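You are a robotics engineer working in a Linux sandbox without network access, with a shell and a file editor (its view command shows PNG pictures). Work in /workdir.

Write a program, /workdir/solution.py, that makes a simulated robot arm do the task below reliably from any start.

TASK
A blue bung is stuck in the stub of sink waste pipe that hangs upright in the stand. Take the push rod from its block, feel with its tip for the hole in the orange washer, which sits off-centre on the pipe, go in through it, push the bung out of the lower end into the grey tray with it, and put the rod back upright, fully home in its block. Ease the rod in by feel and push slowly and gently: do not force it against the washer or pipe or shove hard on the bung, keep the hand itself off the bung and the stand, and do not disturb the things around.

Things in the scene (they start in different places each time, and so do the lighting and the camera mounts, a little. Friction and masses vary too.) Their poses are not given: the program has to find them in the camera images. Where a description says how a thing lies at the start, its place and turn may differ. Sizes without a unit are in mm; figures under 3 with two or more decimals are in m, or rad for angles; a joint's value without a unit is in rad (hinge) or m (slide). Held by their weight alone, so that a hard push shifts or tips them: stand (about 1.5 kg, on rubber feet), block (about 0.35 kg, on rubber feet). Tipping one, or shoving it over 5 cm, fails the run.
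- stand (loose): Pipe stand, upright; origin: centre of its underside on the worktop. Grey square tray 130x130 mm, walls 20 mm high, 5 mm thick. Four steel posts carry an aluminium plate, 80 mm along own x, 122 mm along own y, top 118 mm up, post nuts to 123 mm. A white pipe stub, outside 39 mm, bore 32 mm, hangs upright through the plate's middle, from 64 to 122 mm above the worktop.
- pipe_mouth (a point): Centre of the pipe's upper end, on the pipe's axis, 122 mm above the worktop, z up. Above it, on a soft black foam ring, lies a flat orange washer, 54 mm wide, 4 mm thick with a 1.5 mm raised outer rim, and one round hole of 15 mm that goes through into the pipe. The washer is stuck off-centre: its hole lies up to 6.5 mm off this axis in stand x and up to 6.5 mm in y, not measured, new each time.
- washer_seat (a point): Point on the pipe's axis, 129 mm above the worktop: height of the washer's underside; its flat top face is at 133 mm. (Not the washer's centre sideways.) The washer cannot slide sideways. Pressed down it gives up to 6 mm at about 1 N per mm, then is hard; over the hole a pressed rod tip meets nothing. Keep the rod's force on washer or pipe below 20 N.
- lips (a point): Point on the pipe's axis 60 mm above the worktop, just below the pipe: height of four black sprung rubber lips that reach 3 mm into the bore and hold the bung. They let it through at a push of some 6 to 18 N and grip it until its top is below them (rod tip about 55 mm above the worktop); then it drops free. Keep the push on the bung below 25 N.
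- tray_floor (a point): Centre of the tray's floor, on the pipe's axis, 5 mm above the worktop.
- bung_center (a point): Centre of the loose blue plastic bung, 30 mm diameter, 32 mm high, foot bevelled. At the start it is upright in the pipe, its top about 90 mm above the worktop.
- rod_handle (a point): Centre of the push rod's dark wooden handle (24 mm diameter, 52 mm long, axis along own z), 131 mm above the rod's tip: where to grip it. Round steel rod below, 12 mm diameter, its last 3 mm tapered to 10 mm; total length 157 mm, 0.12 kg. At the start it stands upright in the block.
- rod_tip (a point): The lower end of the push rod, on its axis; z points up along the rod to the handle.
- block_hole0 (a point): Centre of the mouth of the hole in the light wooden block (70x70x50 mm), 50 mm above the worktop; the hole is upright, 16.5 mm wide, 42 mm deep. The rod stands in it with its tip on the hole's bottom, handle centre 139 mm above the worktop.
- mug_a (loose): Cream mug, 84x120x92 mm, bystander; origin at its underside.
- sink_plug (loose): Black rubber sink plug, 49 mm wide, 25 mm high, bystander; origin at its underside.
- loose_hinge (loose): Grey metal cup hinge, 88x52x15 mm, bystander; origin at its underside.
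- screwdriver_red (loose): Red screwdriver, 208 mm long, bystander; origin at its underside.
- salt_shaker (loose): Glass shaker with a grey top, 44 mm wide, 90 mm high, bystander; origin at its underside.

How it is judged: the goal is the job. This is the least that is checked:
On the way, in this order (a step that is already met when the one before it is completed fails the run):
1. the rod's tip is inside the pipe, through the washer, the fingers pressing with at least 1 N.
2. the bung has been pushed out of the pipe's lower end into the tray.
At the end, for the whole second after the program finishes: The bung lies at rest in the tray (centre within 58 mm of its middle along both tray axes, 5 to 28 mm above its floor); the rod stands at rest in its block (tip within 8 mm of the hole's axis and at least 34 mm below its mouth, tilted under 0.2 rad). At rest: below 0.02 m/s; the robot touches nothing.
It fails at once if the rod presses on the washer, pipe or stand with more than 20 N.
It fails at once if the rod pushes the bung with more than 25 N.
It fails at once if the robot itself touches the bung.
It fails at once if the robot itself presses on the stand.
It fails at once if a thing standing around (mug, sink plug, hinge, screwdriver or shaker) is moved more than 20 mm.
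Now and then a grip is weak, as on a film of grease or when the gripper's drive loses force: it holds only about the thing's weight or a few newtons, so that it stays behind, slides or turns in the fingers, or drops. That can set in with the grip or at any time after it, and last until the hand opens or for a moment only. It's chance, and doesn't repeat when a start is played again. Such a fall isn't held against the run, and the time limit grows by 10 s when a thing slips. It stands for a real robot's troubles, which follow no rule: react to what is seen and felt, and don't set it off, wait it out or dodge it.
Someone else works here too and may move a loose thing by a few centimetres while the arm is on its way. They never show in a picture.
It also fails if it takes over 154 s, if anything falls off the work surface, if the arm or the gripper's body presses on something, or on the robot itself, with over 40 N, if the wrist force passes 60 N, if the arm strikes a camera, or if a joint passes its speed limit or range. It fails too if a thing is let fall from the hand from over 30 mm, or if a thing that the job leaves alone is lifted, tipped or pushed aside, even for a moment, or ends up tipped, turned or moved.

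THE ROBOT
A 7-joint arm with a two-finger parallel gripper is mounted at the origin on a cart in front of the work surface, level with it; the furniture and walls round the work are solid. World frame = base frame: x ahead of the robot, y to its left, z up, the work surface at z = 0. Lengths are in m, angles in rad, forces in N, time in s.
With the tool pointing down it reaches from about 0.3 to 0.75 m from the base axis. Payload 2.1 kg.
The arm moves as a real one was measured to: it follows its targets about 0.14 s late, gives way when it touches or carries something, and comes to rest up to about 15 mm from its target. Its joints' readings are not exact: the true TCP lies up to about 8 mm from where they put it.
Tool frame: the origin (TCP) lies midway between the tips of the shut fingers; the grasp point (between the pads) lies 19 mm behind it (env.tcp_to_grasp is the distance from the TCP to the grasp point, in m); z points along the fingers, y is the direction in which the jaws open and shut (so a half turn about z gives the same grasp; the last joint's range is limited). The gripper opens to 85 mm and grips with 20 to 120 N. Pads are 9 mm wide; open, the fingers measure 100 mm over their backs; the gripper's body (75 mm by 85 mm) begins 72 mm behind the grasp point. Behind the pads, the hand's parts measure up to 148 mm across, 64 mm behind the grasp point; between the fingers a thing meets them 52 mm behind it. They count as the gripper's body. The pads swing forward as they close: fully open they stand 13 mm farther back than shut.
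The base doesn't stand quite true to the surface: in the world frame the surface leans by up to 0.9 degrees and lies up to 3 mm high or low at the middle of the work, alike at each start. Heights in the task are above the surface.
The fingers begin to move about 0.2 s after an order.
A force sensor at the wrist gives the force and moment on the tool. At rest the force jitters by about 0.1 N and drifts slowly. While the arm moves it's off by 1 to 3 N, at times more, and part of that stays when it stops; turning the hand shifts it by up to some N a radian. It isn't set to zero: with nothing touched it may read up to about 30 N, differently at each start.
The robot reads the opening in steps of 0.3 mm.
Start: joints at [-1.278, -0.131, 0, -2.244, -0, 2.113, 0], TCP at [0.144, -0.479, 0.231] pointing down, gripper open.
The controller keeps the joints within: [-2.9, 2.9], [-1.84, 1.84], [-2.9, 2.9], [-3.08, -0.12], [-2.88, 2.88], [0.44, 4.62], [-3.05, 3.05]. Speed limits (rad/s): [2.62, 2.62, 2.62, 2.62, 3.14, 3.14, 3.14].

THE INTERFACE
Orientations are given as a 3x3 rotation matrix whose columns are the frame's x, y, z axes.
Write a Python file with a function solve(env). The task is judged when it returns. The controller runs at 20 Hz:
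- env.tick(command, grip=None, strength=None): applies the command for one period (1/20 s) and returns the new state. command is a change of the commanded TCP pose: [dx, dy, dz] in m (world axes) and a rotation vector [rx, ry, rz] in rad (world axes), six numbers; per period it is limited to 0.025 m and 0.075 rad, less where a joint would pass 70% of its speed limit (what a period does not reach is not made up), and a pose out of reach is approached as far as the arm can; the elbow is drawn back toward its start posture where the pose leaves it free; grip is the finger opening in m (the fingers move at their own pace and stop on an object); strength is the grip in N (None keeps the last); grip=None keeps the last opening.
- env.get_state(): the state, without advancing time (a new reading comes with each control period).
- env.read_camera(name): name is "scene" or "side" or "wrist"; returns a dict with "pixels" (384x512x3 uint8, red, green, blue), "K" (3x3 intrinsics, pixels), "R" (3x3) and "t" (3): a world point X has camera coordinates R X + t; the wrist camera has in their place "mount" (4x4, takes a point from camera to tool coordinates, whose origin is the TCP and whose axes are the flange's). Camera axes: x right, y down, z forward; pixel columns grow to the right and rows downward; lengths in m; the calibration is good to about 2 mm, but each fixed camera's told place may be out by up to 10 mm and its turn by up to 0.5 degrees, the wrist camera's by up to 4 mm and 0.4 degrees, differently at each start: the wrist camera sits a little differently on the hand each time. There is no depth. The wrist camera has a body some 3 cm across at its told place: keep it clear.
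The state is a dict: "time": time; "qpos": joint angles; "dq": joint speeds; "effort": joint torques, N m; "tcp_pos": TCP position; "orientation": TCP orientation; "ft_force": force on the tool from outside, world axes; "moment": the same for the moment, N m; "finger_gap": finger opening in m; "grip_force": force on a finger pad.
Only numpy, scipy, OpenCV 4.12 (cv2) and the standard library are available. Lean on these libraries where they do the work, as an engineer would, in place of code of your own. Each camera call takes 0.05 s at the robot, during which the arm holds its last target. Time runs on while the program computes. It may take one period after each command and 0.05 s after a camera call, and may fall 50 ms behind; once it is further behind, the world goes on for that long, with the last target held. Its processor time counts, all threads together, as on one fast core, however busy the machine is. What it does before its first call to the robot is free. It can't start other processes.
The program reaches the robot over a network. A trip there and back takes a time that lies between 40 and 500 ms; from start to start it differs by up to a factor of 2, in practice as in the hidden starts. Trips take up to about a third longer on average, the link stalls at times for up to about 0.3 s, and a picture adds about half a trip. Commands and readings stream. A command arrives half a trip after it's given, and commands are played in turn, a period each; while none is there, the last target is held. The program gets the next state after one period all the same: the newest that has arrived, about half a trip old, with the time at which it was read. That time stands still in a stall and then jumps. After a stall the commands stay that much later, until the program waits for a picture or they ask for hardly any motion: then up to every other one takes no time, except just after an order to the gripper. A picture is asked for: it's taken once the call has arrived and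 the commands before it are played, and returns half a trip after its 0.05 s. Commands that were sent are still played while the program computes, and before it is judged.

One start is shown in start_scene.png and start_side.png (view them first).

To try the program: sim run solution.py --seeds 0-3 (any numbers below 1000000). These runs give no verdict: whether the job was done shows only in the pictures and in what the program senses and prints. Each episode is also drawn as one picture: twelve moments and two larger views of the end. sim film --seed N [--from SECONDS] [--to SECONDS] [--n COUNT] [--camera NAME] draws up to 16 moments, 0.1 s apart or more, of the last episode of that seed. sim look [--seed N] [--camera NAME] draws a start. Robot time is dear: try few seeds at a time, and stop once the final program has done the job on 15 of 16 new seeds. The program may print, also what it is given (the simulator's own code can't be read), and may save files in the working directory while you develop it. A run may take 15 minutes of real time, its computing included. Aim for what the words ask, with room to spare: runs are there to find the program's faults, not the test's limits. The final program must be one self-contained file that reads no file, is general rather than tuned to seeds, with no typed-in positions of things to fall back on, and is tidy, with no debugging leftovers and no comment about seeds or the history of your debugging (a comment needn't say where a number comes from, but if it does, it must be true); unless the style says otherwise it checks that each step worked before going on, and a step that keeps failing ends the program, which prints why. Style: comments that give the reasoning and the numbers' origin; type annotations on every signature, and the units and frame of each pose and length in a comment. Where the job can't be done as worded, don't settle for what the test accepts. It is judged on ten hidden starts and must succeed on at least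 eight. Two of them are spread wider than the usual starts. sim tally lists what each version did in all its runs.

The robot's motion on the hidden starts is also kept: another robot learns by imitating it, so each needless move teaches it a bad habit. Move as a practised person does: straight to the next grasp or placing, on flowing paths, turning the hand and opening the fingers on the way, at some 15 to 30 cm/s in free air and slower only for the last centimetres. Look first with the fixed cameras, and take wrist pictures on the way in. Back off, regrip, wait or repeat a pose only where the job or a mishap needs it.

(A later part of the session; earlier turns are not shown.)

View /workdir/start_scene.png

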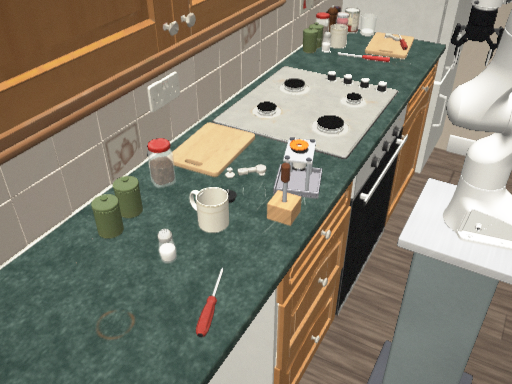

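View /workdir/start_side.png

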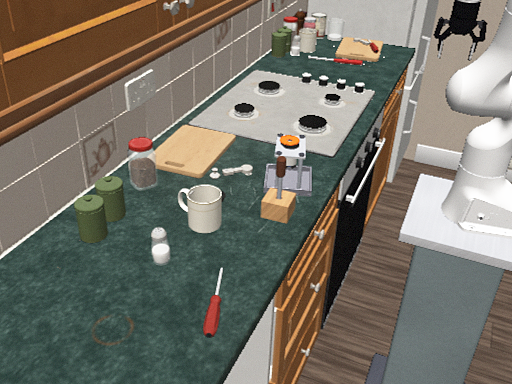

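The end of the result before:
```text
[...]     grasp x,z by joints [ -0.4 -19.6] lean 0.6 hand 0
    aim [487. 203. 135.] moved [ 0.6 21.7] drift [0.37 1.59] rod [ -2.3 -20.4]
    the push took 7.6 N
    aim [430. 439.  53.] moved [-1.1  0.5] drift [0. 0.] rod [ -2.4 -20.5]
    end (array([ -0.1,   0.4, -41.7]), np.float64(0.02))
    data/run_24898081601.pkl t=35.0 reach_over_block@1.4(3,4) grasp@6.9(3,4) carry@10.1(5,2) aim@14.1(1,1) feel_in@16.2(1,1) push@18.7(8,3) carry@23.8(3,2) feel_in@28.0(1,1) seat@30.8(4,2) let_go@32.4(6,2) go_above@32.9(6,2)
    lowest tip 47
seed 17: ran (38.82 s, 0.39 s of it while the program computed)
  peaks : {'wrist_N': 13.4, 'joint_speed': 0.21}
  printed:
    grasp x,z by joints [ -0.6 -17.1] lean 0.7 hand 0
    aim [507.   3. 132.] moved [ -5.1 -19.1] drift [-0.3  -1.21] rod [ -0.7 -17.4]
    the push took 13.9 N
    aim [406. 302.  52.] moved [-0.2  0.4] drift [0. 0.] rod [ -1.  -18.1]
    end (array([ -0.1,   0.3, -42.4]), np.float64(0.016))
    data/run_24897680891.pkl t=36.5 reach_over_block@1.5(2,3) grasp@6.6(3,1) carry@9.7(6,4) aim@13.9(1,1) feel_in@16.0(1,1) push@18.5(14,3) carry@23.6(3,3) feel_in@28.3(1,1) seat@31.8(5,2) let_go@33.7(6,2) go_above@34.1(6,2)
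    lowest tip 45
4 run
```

```bash
cd /workdir; cat > t11.py <<'E'
import pickle,glob,numpy as np,sys
np.set_printoptions(precision=1,suppress=True,linewidth=220,floatmode='fixed')
for f in sorted(glob.glob('data/run_*')):
    if f[9:20]<sys.argv[1]:continue
    T=pickle.load(open(f,'rb'))['ticks'];i=[k['tag'] for k in T].index('grasp');K=[]
    while i<len(T) and T[i]['tag']=='grasp':K.append(T[i]);i+=1
    g=K[-1]['goal'];r=g[:2]/np.linalg.norm(g[:2]);M=np.array([r,[-r[1],r[0]]])*1e3
    print(f[-9:-4],'goal',*[M@(k['goal']-g)[:2] for k in K[:1]],'err',*[M@(k['pos']-g)[:2] for k in K[::8]+K[-1:]],'\n      trim',*[M@k['trim'][:2] for k in K[::8]])
E
python3 t11.py 243
```

```text
79301 goal [-5.5 -2.9] err [-7.4 -2.7] [-7.4 -2.8] [-6.8 -3.6] [-3.3 -1.3] [-0.4  0.5] [-0.0  0.3] [ 1.0 -0.6] [ 1.3 -1.7] [ 2.5 -2.0] 
      trim [ 0.5 -0.0] [ 0.5 -0.0] [ 0.5 -0.0] [ 0.5 -0.0] [ 1.1 -0.2] [ 0.8 -0.3] [ 0.8 -0.3] [ 0.8 -0.3]
61559 goal [ 1.9 17.8] err [-0.5 17.9] [-0.5 17.7] [ 0.6 14.1] [0.0 1.3] [-0.1  0.2] [0.2 0.1] [0.5 0.1] [ 0.5 -0.4] [ 1.8 -0.3] 
      trim [0.5 0.0] [0.5 0.0] [0.5 0.0] [0.5 0.0] [0.5 0.1] [ 0.5 -0.1] [ 0.4 -0.1] [ 0.4 -0.1]
07215 goal [-3.8 17.0] err [-5.2 14.5] [-5.1 14.3] [-4.2 12.2] [-1.2 -0.6] [ 0.5 -4.8] [ 0.6 -4.3] [ 0.8 -2.1] [ 0.6 -0.4] [ 1.6 -0.4] 
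      trim [0.5 0.0] [0.5 0.0] [0.5 0.0] [0.5 0.0] [0.3 2.0] [0.0 3.7] [0.0 3.8] [0.0 3.8]
41037 goal [-7.8  7.1] err [-10.2   7.3] [-10.2   7.3] [-10.0   6.7] [-5.9  3.0] [-0.0  0.4] [0.0 0.9] [0.9 0.1] [ 0.9 -1.2] [ 2.2 -1.6] 
      trim [0.5 0.0] [0.5 0.0] [0.5 0.0] [0.5 0.0] [ 1.0 -0.2] [ 0.6 -0.6] [ 0.6 -0.7] [ 0.6 -0.7]
41740 goal [1.4 2.7] err [1.2 2.6] [1.2 2.6] [0.8 2.2] [-2.7  0.4] [-2.1 -0.6] [-0.1 -1.0] [ 0.5 -1.1] [ 0.5 -1.0] [ 0.7 -1.0] 
      trim [0.5 0.0] [0.5 0.0] [0.5 0.0] [0.5 0.0] [0.5 0.0] [0.5 0.1] [0.5 0.1] [0.5 0.1]
82251 goal [-3.7 16.8] err [-5.0 14.2] [-5.0 14.2] [-4.2 12.3] [-1.0 -1.0] [ 0.5 -4.9] [ 0.6 -4.3] [ 0.8 -3.1] [ 0.6 -0.4] [ 1.7 -0.4] 
      trim [0.5 0.0] [0.5 0.0] [0.5 0.0] [0.5 0.0] [0.3 2.0] [0.0 3.7] [0.0 3.8] [0.0 3.8]
00423 goal [-7.8  7.1] err [-10.2   7.3] [-10.2   7.3] [-10.0   6.7] [-6.1  3.2] [-0.1  0.4] [0.0 0.9] [0.9 0.2] [ 0.9 -1.2] [ 1.4 -1.8] 
      trim [0.5 0.0] [0.5 0.0] [0.5 0.0] [0.5 0.0] [ 1.0 -0.2] [ 0.6 -0.6] [ 0.6 -0.6] [ 0.6 -0.6]
49313 goal [-7.8  7.1] err [-10.2   7.3] [-10.2   7.3] [-10.1   6.9] [-6.6  3.5] [-0.1  0.3] [0.1 0.9] [1.0 0.2] [ 0.9 -1.1] [ 2.2 -1.5] 
      trim [0.5 0.0] [0.5 0.0] [0.5 0.0] [0.5 0.0] [ 1.1 -0.2] [ 0.6 -0.6] [ 0.6 -0.6] [ 0.6 -0.6]
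01950 goal [1.4 2.8] err [1.2 2.6] [1.2 2.6] [1.0 2.2] [-2.6  0.5] [-2.2 -0.6] [-0.1 -1.0] [ 0.5 -1.1] [ 0.5 -1.0] [ 0.8 -1.0] 
      trim [0.5 0.0] [0.5 0.0] [0.5 0.0] [0.5 0.0] [0.5 0.0] [0.6 0.1] [0.6 0.1] [0.6 0.1]
16959 goal [1.4 3.1] err [1.4 2.9] [1.4 2.9] [1.1 2.5] [-2.5  0.4] [-1.8 -0.8] [ 0.1 -0.9] [ 0.7 -1.0] [ 0.5 -0.6] [ 0.7 -0.7] 
      trim [ 0.8 -0.1] [ 0.8 -0.1] [ 0.8 -0.1] [ 0.8 -0.1] [0.8 0.1] [0.3 0.5] [0.3 0.5] [0.3 0.5]
80891 goal [-3.6 -1.1] err [-3.6 -1.3] [-3.6 -1.4] [-3.5 -1.7] [-1.6 -1.5] [ 0.5 -1.1] [ 0.8 -0.6] [0.8 0.1] [0.7 0.1] [ 1.2 -0.1] 
      trim [ 1.5 -0.3] [ 1.5 -0.3] [ 1.5 -0.3] [ 1.5 -0.3] [1.0 0.3] [0.6 0.4] [0.6 0.4] [0.6 0.4]
81601 goal [-5.7 14.6] err [-5.0 13.9] [-4.9 13.7] [-4.1 11.9] [-0.2 -0.1] [ 2.7 -3.0] [ 2.8 -2.5] [ 2.1 -1.0] [ 1.0 -0.0] [ 1.5 -0.0] 
      trim [2.7 1.8] [2.7 1.8] [2.7 1.8] [2.7 1.8] [1.2 3.6] [0.0 4.2] [-0.0  4.2] [-0.0  4.2]
54739 goal [-11.8   7.1] err [-11.8   6.8] [-11.8   6.8] [-11.6   6.4] [-8.0  3.1] [ 0.3 -0.5] [2.6 0.2] [3.2 0.0] [ 2.2 -1.2] [ 2.3 -2.3] [ 3.2 -2.1] 
      trim [ 2.9 -0.5] [ 2.9 -0.5] [ 2.9 -0.5] [ 2.9 -0.5] [ 3.5 -0.4] [ 1.4 -0.6] [ 1.1 -0.7] [ 1.1 -0.7] [ 1.1 -0.7]
```

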